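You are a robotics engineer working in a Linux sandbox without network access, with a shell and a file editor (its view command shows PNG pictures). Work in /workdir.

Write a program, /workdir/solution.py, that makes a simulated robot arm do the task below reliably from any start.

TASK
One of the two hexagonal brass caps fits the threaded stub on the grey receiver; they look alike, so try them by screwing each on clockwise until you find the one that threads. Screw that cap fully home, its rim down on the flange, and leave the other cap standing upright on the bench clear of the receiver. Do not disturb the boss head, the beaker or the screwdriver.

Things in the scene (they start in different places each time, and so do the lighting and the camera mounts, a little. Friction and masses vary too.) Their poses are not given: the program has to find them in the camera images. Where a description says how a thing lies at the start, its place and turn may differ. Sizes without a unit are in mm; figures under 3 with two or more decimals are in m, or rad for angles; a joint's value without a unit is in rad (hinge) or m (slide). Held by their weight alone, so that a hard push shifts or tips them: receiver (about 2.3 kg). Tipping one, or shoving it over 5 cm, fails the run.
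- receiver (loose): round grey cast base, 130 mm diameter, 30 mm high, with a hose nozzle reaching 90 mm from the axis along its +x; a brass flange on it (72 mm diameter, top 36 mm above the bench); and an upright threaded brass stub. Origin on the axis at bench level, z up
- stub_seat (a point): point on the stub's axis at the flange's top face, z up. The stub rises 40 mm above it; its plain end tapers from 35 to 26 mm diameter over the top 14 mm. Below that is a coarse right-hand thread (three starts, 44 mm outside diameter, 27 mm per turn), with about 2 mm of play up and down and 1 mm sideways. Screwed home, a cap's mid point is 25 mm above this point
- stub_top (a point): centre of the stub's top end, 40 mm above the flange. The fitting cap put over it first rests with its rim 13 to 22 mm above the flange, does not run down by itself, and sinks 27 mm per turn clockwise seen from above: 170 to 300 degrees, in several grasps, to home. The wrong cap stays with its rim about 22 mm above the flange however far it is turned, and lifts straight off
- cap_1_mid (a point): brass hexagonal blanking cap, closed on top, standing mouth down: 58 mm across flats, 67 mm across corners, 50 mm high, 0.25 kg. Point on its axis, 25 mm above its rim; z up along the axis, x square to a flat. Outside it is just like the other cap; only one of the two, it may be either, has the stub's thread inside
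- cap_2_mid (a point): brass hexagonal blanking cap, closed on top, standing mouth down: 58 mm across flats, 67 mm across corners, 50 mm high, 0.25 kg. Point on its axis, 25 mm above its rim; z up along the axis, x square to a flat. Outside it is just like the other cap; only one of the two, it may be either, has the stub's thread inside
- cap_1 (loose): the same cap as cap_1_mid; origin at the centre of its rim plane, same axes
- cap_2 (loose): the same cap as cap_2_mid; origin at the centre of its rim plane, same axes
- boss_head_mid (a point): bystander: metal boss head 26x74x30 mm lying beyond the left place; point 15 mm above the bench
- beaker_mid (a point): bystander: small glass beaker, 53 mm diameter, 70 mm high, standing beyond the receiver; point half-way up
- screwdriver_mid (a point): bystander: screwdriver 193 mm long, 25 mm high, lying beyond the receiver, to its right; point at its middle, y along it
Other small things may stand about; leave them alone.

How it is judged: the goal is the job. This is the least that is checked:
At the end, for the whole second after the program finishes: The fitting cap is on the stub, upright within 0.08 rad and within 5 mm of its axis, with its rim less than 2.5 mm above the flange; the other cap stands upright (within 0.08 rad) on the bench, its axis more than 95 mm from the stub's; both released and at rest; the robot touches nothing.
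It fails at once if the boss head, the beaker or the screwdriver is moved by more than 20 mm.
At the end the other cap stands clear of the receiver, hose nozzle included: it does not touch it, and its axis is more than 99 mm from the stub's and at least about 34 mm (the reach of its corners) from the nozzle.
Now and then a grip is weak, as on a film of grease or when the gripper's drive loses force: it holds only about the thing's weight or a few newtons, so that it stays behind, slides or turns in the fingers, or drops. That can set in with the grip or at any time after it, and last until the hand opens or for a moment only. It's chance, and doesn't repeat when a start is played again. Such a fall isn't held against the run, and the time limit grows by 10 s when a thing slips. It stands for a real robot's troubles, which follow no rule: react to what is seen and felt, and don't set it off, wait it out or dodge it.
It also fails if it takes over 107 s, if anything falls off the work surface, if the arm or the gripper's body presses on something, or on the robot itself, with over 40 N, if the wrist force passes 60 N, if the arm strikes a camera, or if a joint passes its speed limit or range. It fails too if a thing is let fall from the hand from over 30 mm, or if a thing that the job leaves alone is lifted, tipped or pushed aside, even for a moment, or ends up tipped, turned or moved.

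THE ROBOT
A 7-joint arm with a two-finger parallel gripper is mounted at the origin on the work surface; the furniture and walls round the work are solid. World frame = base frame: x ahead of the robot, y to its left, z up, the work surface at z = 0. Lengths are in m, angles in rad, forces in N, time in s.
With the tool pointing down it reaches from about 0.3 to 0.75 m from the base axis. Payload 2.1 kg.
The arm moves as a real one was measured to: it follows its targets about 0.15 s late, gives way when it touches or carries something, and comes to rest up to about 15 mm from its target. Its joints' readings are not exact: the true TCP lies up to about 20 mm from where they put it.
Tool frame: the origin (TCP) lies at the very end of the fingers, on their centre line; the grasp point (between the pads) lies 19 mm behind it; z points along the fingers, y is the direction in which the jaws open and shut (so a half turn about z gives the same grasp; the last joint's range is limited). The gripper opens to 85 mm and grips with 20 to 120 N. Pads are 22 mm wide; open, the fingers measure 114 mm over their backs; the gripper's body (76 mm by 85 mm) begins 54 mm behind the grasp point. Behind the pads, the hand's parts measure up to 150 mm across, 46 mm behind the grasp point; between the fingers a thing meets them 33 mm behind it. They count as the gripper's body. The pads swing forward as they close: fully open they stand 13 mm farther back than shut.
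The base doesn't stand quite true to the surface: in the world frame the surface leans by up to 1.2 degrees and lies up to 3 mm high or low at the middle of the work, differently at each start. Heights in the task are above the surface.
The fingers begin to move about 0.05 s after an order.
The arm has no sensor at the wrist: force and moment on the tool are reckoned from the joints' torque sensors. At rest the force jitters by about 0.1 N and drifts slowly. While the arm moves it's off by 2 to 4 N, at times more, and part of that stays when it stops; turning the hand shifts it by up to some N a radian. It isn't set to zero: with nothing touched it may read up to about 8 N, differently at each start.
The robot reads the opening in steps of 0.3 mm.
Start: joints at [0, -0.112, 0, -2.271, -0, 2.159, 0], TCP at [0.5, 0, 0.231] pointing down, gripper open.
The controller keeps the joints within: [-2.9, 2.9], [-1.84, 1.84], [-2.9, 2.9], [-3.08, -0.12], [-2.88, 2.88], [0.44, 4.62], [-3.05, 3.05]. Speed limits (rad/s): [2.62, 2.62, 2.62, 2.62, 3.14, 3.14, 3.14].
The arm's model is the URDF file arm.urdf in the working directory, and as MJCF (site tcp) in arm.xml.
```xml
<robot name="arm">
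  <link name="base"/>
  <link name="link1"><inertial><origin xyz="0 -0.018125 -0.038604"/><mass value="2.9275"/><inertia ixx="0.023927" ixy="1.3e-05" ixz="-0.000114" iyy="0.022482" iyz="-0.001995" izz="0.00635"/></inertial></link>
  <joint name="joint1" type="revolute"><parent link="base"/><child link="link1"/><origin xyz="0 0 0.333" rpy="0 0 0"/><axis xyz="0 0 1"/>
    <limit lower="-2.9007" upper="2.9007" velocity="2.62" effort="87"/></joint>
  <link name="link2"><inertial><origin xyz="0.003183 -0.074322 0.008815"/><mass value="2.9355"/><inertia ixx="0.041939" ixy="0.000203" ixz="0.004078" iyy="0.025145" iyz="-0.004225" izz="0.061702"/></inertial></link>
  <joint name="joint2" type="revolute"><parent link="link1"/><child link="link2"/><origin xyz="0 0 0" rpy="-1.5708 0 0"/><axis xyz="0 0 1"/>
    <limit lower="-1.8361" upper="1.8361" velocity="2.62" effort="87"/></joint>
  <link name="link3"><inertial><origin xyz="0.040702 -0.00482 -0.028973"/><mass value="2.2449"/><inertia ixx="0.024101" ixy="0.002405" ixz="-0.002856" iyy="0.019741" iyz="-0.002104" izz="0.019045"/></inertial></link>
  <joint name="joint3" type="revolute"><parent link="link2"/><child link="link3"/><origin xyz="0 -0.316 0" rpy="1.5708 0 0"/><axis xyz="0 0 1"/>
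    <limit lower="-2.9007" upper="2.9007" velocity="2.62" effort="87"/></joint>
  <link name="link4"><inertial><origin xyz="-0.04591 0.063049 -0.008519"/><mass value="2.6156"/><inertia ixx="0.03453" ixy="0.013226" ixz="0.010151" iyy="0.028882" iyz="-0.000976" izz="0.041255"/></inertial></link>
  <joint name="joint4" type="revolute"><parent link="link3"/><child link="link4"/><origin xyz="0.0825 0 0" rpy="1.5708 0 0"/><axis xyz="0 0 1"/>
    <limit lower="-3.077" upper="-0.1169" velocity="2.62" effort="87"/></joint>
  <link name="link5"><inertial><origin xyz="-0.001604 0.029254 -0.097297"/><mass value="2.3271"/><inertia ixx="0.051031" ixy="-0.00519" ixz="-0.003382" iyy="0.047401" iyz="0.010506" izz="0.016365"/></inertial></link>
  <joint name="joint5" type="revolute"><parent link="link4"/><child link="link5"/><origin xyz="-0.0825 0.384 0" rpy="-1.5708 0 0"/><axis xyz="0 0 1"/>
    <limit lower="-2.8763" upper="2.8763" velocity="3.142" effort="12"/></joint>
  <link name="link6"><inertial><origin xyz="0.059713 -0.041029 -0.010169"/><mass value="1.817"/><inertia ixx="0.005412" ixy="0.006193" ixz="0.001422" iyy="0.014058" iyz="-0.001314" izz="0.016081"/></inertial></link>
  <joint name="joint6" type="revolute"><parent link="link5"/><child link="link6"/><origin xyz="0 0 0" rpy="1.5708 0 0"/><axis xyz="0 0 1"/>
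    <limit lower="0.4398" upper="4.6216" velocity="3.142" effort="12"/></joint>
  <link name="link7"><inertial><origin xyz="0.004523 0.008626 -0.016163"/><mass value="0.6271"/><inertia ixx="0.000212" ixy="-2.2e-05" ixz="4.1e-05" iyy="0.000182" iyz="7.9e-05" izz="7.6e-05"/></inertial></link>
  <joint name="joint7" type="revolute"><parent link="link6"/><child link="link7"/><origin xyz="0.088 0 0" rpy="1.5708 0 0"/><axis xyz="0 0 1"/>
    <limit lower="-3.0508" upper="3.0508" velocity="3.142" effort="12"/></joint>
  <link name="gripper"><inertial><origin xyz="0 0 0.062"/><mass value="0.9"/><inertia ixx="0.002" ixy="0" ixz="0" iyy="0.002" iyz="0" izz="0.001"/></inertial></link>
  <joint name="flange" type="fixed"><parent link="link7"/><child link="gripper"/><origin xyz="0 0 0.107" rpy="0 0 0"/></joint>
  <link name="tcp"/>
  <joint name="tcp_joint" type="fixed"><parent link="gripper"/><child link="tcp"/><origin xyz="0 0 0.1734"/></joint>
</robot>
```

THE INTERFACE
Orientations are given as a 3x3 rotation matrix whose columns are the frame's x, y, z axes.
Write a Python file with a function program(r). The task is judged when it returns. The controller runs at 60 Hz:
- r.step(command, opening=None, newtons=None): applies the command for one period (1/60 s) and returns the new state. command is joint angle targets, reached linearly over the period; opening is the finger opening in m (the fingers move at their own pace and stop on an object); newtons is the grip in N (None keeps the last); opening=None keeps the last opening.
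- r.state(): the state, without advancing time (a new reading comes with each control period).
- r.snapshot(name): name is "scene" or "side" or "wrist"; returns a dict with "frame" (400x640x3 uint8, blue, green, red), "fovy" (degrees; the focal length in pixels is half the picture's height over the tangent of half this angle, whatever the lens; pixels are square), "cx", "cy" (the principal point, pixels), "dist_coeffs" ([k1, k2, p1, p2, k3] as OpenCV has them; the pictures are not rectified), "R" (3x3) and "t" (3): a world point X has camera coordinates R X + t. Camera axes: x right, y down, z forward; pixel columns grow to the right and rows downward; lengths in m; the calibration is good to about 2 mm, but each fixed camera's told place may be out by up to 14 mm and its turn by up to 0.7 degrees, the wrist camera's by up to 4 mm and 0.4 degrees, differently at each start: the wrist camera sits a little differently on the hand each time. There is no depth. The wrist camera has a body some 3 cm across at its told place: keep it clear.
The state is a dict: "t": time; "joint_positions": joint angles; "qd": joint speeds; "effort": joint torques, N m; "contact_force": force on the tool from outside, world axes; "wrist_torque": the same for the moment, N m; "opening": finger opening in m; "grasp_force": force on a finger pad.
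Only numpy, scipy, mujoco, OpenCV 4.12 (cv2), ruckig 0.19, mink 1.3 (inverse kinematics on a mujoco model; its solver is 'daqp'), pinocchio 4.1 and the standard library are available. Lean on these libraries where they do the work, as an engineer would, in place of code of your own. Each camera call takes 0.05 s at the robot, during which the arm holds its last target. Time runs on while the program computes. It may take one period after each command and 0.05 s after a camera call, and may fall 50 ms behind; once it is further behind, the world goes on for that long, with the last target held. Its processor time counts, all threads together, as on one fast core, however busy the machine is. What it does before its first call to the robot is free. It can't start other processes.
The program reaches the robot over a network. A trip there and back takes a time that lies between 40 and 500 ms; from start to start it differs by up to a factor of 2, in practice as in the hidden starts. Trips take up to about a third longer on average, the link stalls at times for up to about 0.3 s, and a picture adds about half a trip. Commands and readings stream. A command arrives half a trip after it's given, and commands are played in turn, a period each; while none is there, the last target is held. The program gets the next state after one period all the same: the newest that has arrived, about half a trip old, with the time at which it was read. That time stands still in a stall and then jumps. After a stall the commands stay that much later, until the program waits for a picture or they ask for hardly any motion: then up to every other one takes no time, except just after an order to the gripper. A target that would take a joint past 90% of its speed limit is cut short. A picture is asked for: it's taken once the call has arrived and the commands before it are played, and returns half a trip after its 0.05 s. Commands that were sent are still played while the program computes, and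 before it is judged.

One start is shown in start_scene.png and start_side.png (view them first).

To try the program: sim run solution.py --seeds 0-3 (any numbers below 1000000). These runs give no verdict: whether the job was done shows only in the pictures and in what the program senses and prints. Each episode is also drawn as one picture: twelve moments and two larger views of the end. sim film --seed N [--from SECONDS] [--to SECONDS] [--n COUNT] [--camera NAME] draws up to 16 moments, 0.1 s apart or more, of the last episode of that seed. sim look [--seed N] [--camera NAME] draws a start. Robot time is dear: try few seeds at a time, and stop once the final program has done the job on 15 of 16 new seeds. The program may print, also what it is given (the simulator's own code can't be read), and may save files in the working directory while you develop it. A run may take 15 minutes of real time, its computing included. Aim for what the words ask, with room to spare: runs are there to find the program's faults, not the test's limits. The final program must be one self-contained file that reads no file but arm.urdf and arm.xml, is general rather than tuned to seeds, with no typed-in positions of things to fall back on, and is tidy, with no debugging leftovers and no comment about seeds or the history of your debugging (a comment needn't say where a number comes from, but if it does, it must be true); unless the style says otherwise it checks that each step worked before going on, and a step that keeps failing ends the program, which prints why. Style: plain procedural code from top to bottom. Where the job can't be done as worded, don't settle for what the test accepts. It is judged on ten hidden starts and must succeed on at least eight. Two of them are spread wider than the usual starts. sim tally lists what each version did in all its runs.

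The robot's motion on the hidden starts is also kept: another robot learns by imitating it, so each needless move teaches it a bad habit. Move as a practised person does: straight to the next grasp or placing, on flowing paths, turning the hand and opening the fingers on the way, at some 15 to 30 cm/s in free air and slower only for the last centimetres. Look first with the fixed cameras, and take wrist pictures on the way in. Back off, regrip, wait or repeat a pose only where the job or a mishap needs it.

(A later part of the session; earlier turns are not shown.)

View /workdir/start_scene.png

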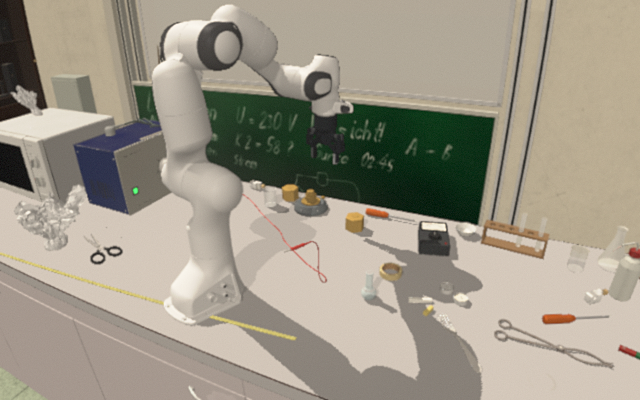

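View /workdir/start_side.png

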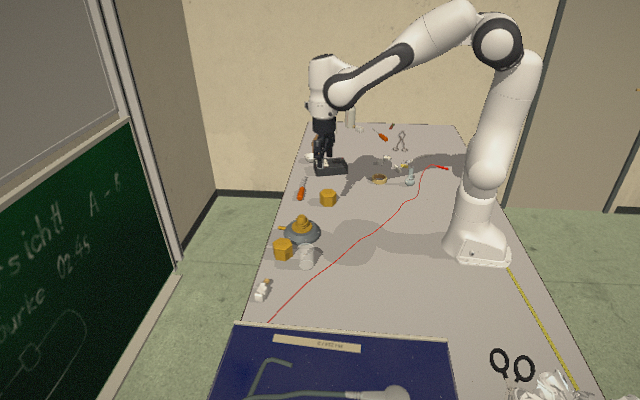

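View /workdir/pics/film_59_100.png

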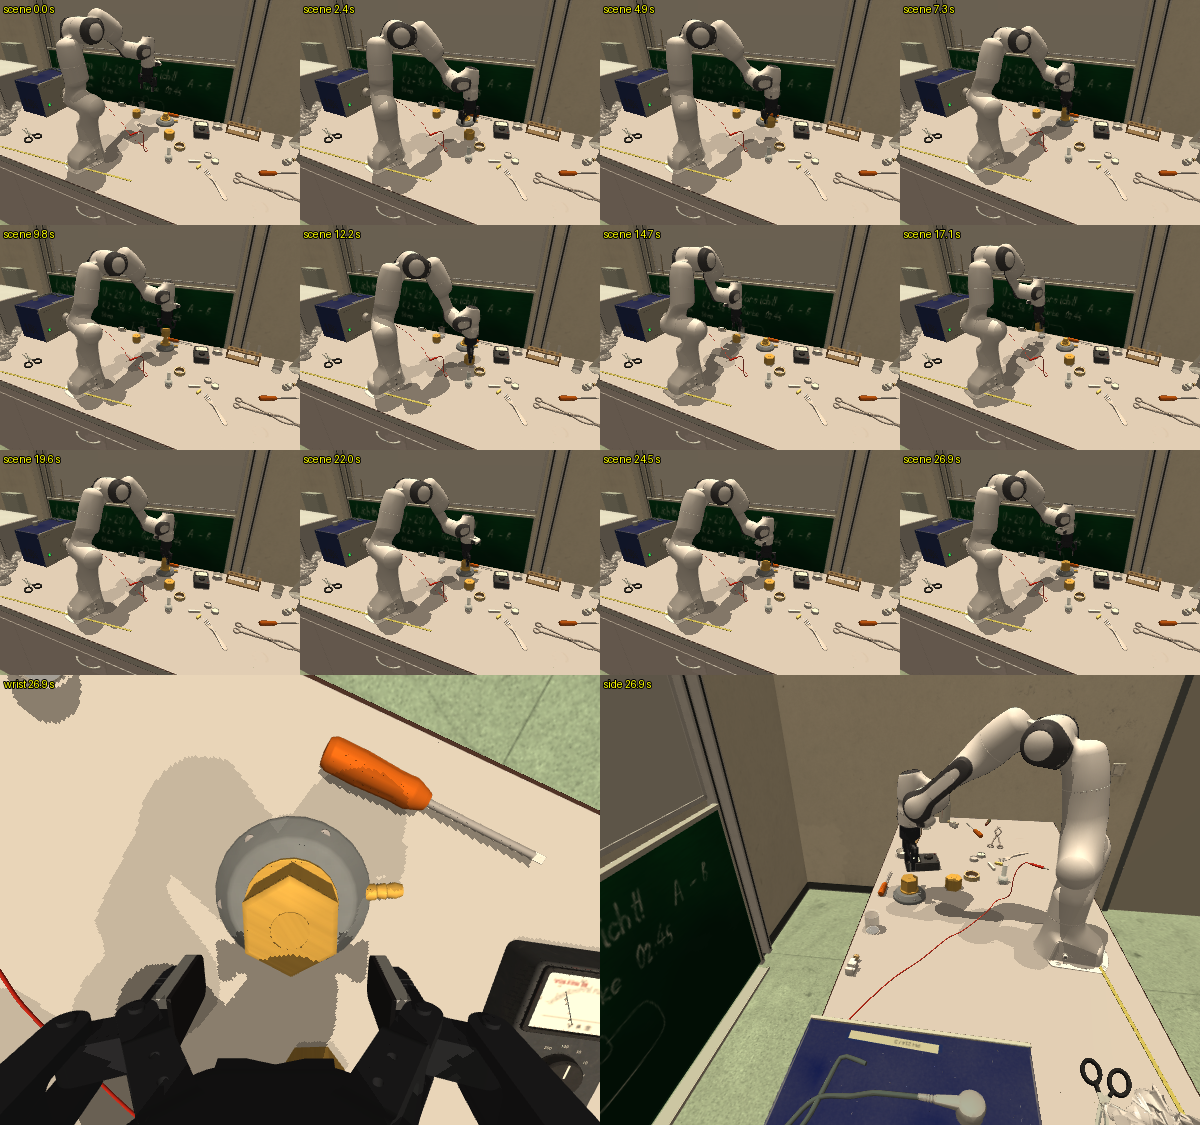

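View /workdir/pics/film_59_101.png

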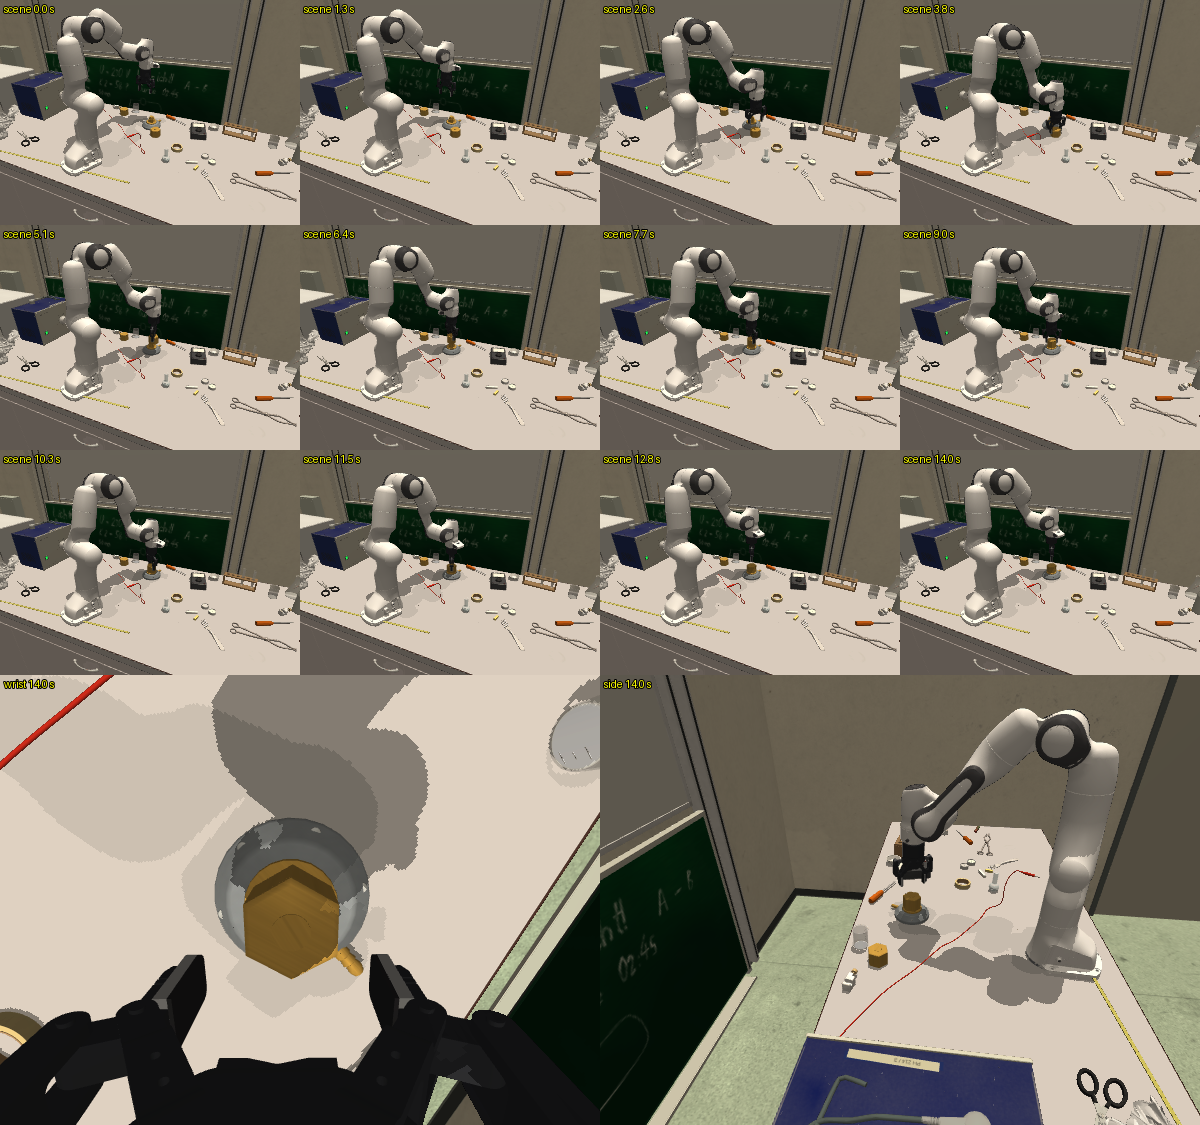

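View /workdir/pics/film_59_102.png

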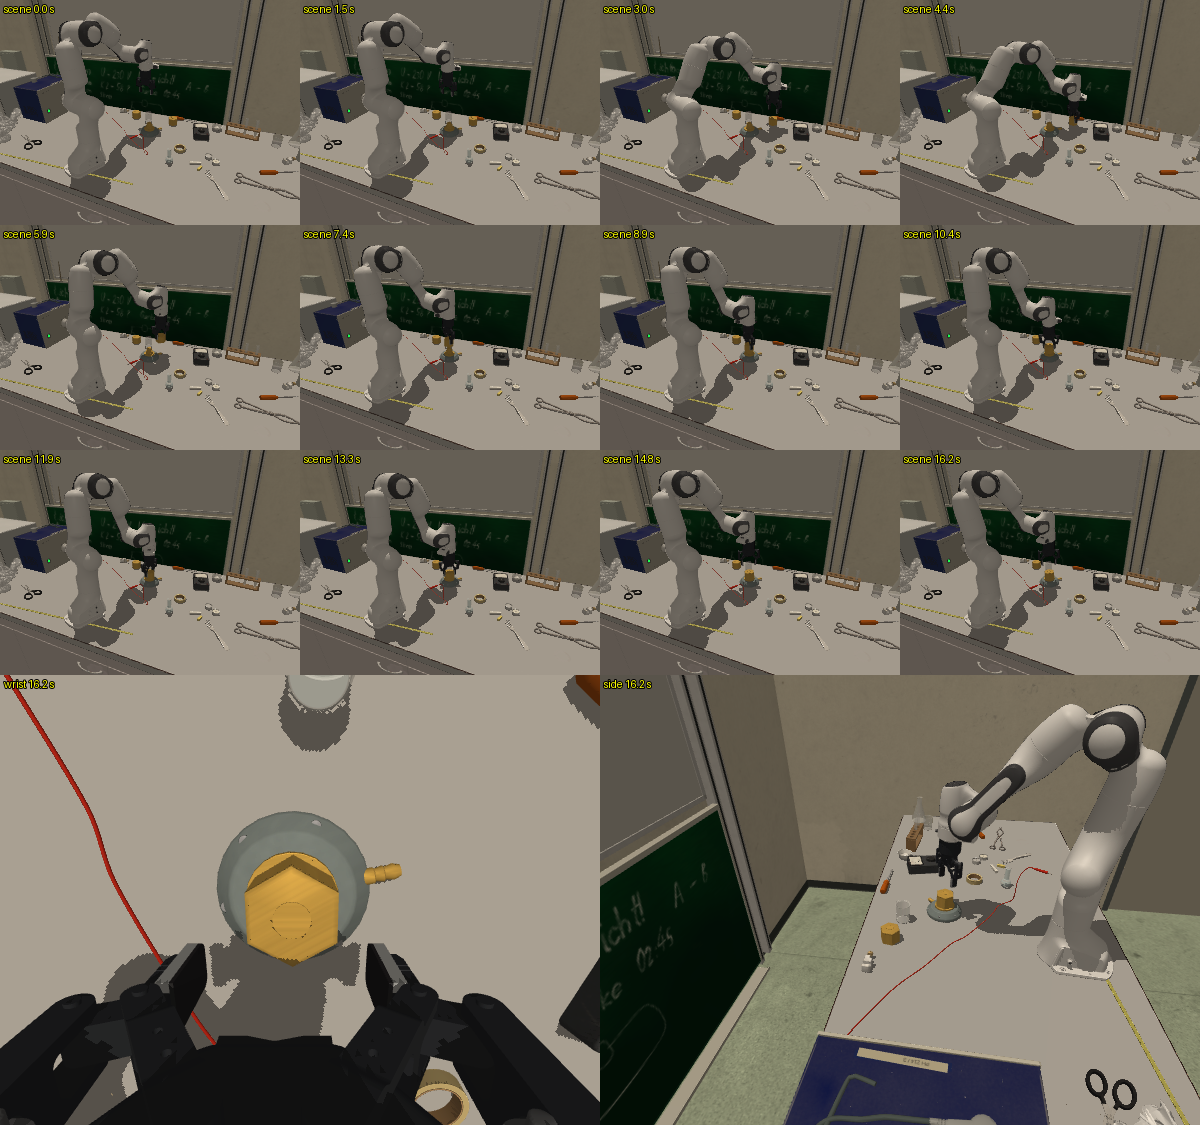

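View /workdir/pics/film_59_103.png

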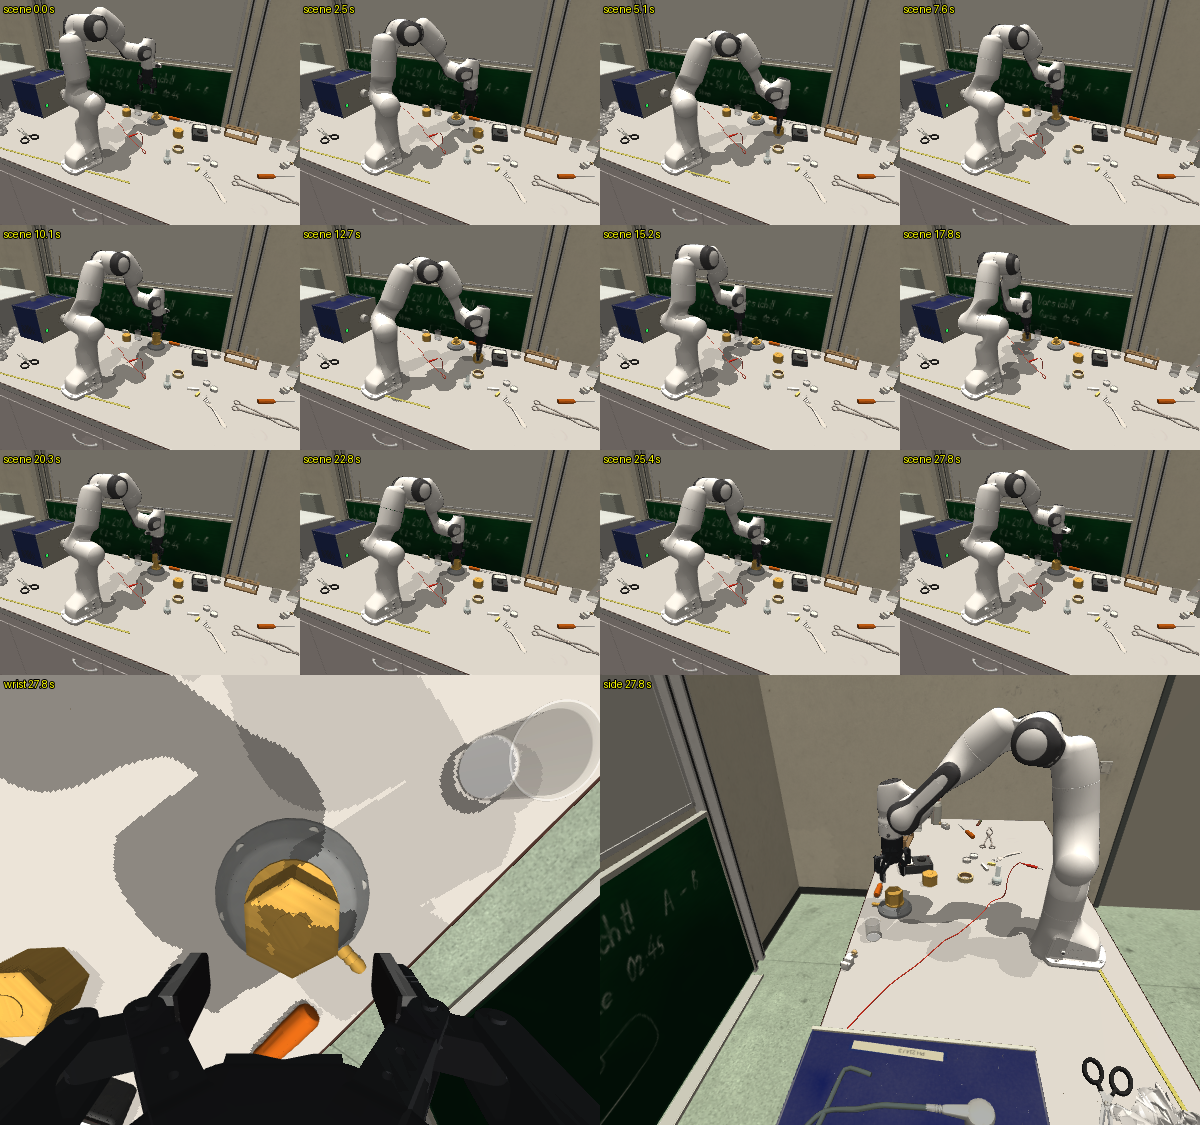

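```bash
cd /workdir && sim run solution.py --seeds 104-107
```

```text
seed 104: ran (27.17 s, 0.1 s of it while the program computed)
  peaks (forces smoothed over 0.04 s; joint_speed as a share of its limit): {'wrist_N': 15.13, 'joint_speed': 0.76}
  printed:
    This cap does not thread: putting it back.
    The fitting cap is home: its rim is seen -0.8 mm above the flange.
seed 105: ran (15.3 s, 0.12 s of it while the program computed)
  peaks (forces smoothed over 0.04 s; joint_speed as a share of its limit): {'wrist_N': 11.94, 'joint_speed': 0.73}
  printed:
    The fitting cap is home: its rim is seen 0.1 mm above the flange.
seed 106: ran (14.78 s, 0.1 s of it while the program computed)
  peaks (forces smoothed over 0.04 s; joint_speed as a share of its limit): {'wrist_N': 11.72, 'joint_speed': 0.65}
  printed:
    The fitting cap is home: its rim is seen -0.1 mm above the flange.
seed 107: ran (15.16 s, 0.09 s of it while the program computed)
  peaks (forces smoothed over 0.04 s; joint_speed as a share of its limit): {'wrist_N': 10.03, 'joint_speed': 0.69}
  printed:
    The fitting cap is home: its rim is seen 0.4 mm above the flange.
seed 104 drawn, picture: /workdir/pics/film_63_104.png
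seed 105 drawn, picture: /workdir/pics/film_63_105.png
seed 106 drawn, picture: /workdir/pics/film_63_106.png
seed 107 drawn, picture: /workdir/pics/film_63_107.png
4 run
```

View /workdir/pics/film_63_104.png

View /workdir/pics/film_63_105.png

View /workdir/pics/film_63_106.png

View /workdir/pics/film_63_107.png

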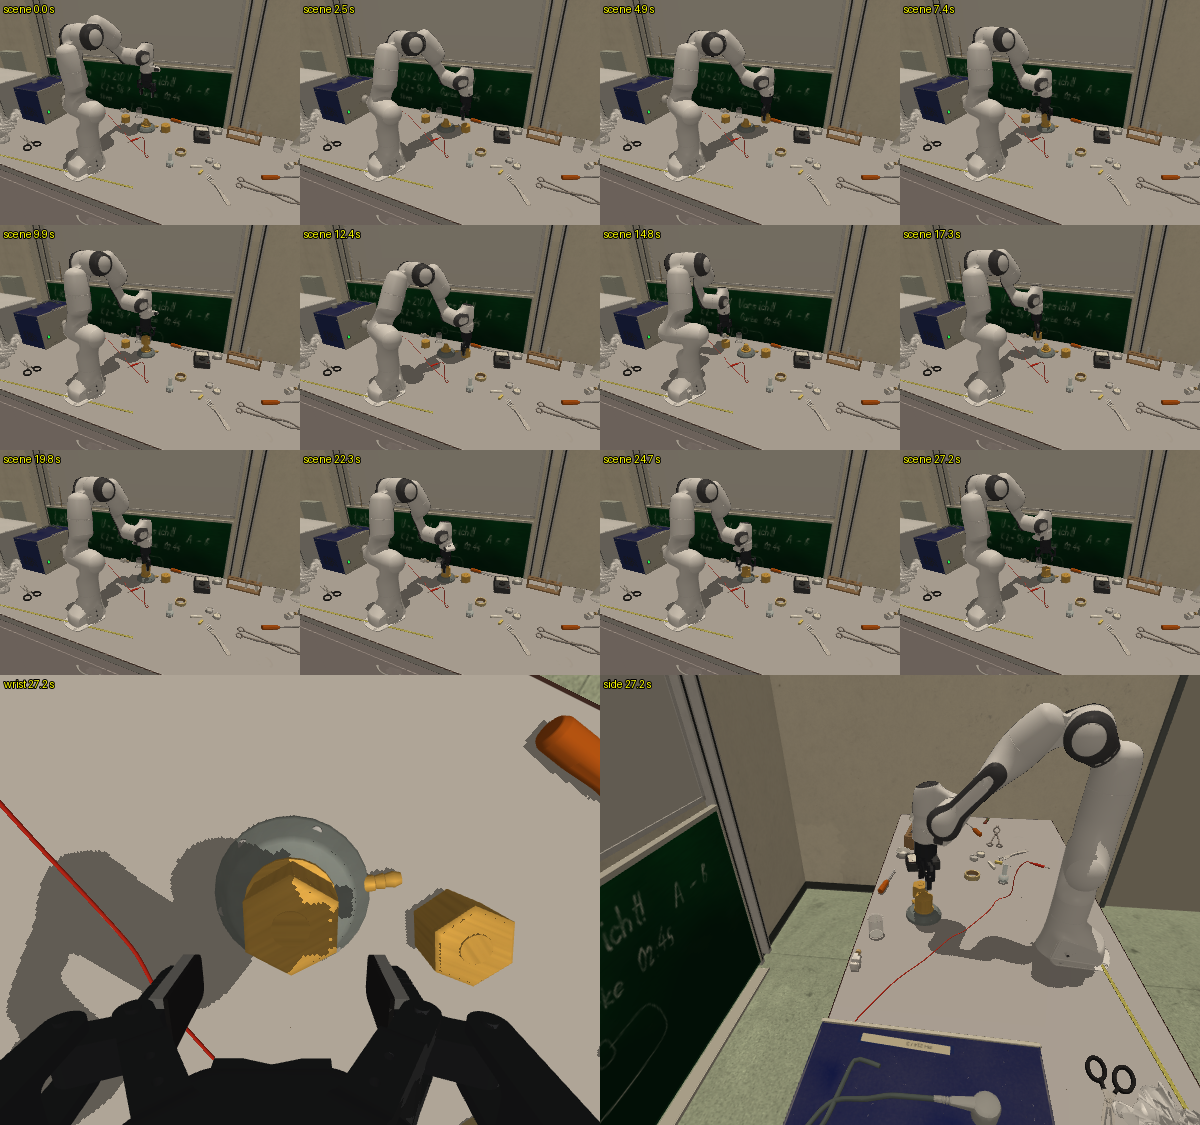

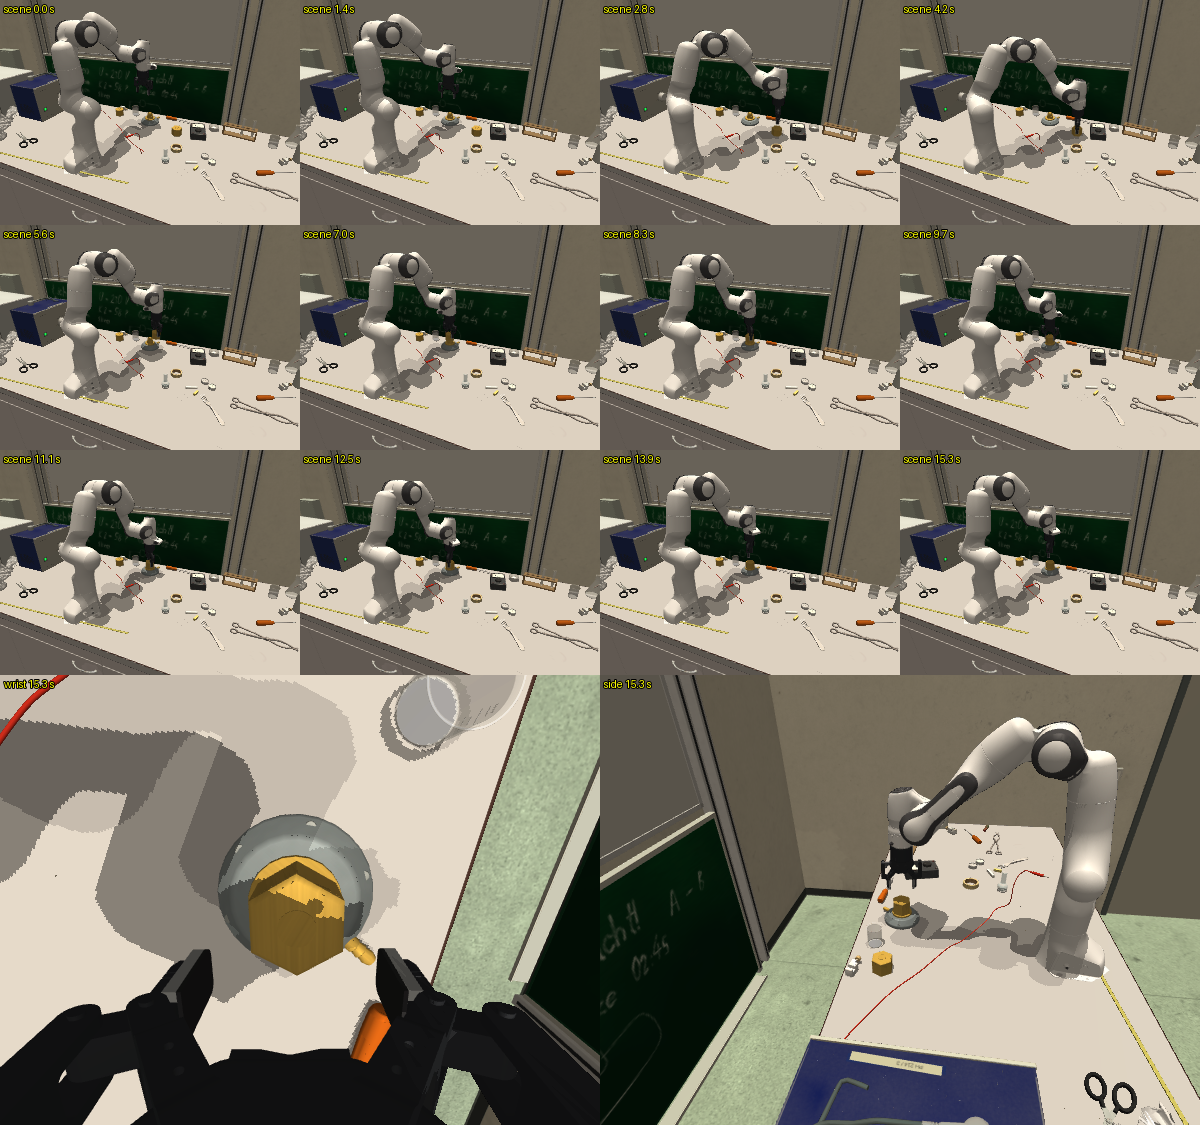

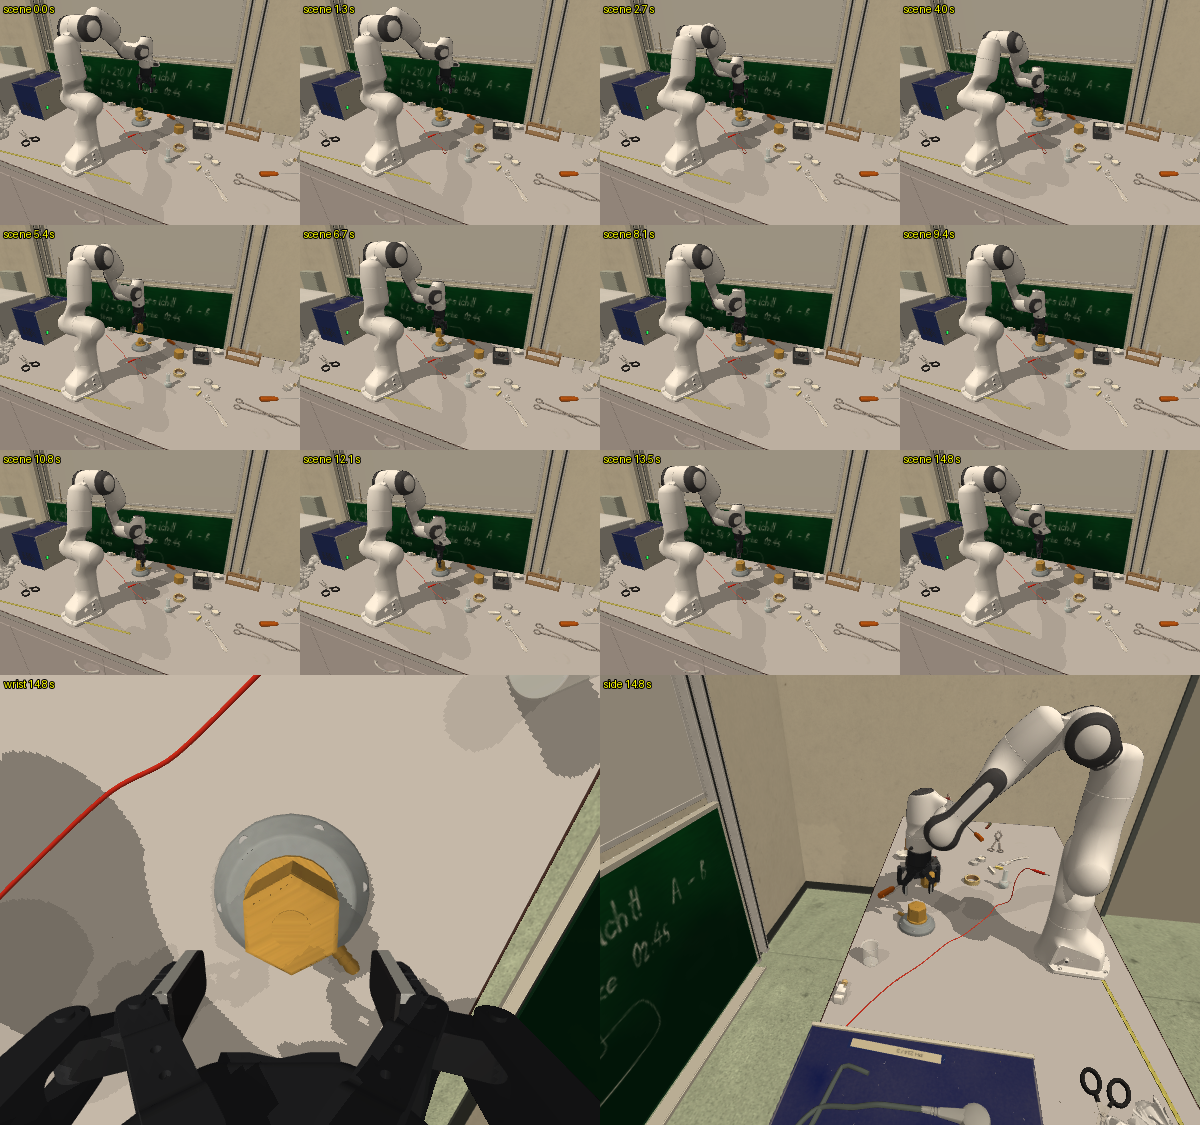

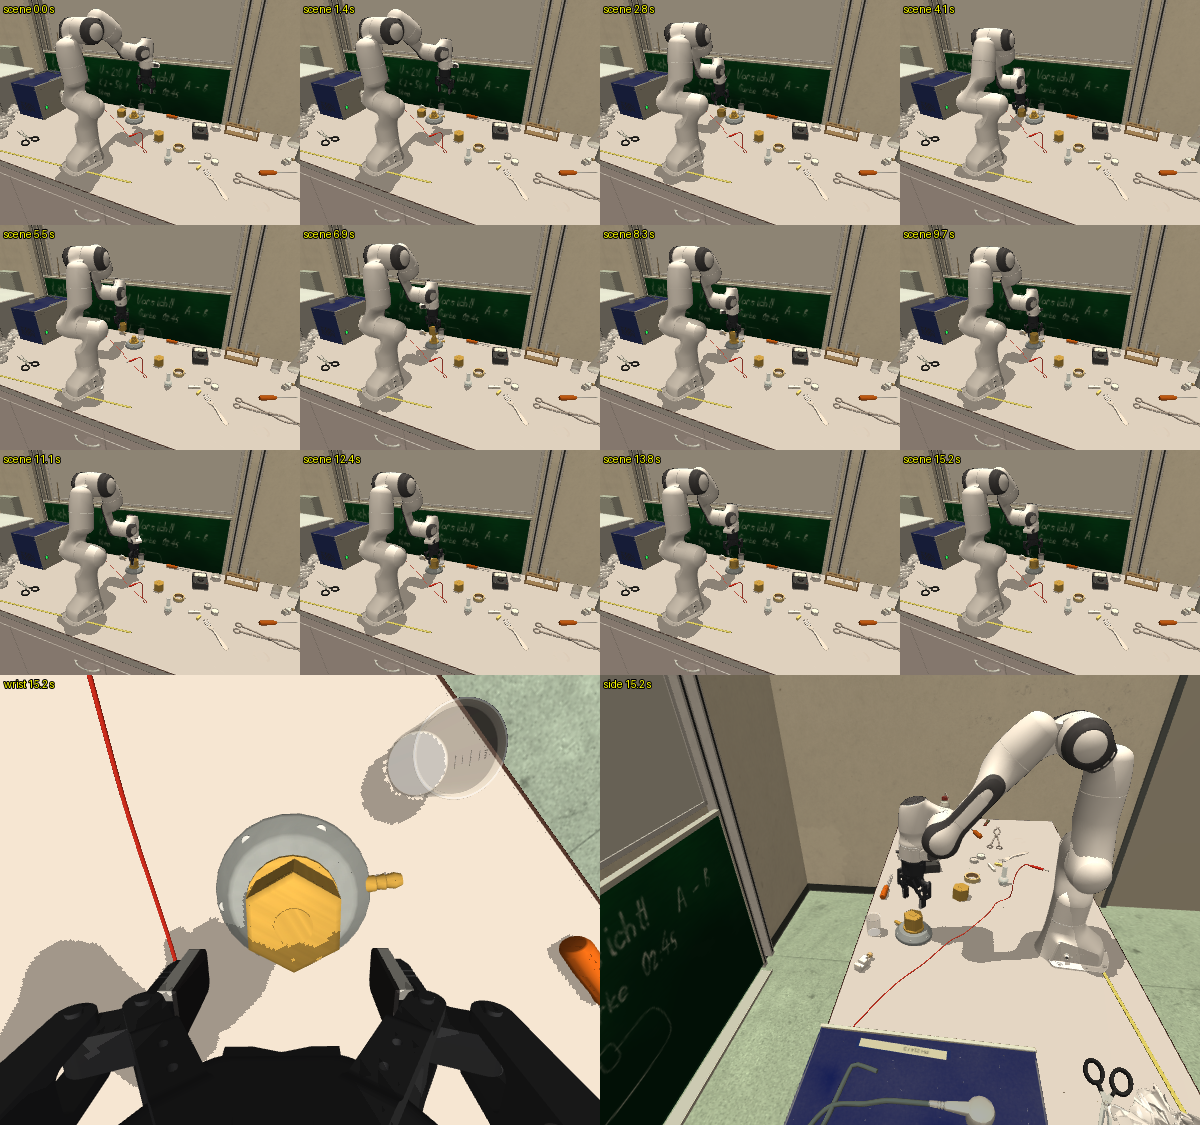

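```bash
cd /workdir && sim run solution.py --seeds 108-111
```

```text
seed 108: ran (15.19 s, 0.08 s of it while the program computed)
  peaks (forces smoothed over 0.04 s; joint_speed as a share of its limit): {'wrist_N': 13.19, 'joint_speed': 0.59}
  printed:
    The fitting cap is home: its rim is seen -0.1 mm above the flange.
seed 109: ran (27.51 s, 0.08 s of it while the program computed)
  peaks (forces smoothed over 0.04 s; joint_speed as a share of its limit): {'wrist_N': 14.11, 'joint_speed': 0.74}
  printed:
    This cap does not thread: putting it back.
    The fitting cap is home: its rim is seen -0.3 mm above the flange.
seed 110: ran (26.74 s, 0.11 s of it while the program computed)
  peaks (forces smoothed over 0.04 s; joint_speed as a share of its limit): {'wrist_N': 16.97, 'joint_speed': 0.66}
  printed:
    This cap does not thread: putting it back.
    The fitting cap is home: its rim is seen -0.6 mm above the flange.
seed 111: ran (14.89 s, 0.1 s of it while the program computed)
  peaks (forces smoothed over 0.04 s; joint_speed as a share of its limit): {'wrist_N': 16.23, 'joint_speed': 0.54}
  printed:
    The fitting cap is home: its rim is seen -0.1 mm above the flange.
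seed 108 drawn, picture: /workdir/pics/film_67_108.png
seed 109 drawn, picture: /workdir/pics/film_67_109.png
seed 110 drawn, picture: /workdir/pics/film_67_110.png
seed 111 drawn, picture: /workdir/pics/film_67_111.png
4 run
```

View /workdir/pics/film_67_108.png

View /workdir/pics/film_67_109.png

View /workdir/pics/film_67_110.png

View /workdir/pics/film_67_111.png

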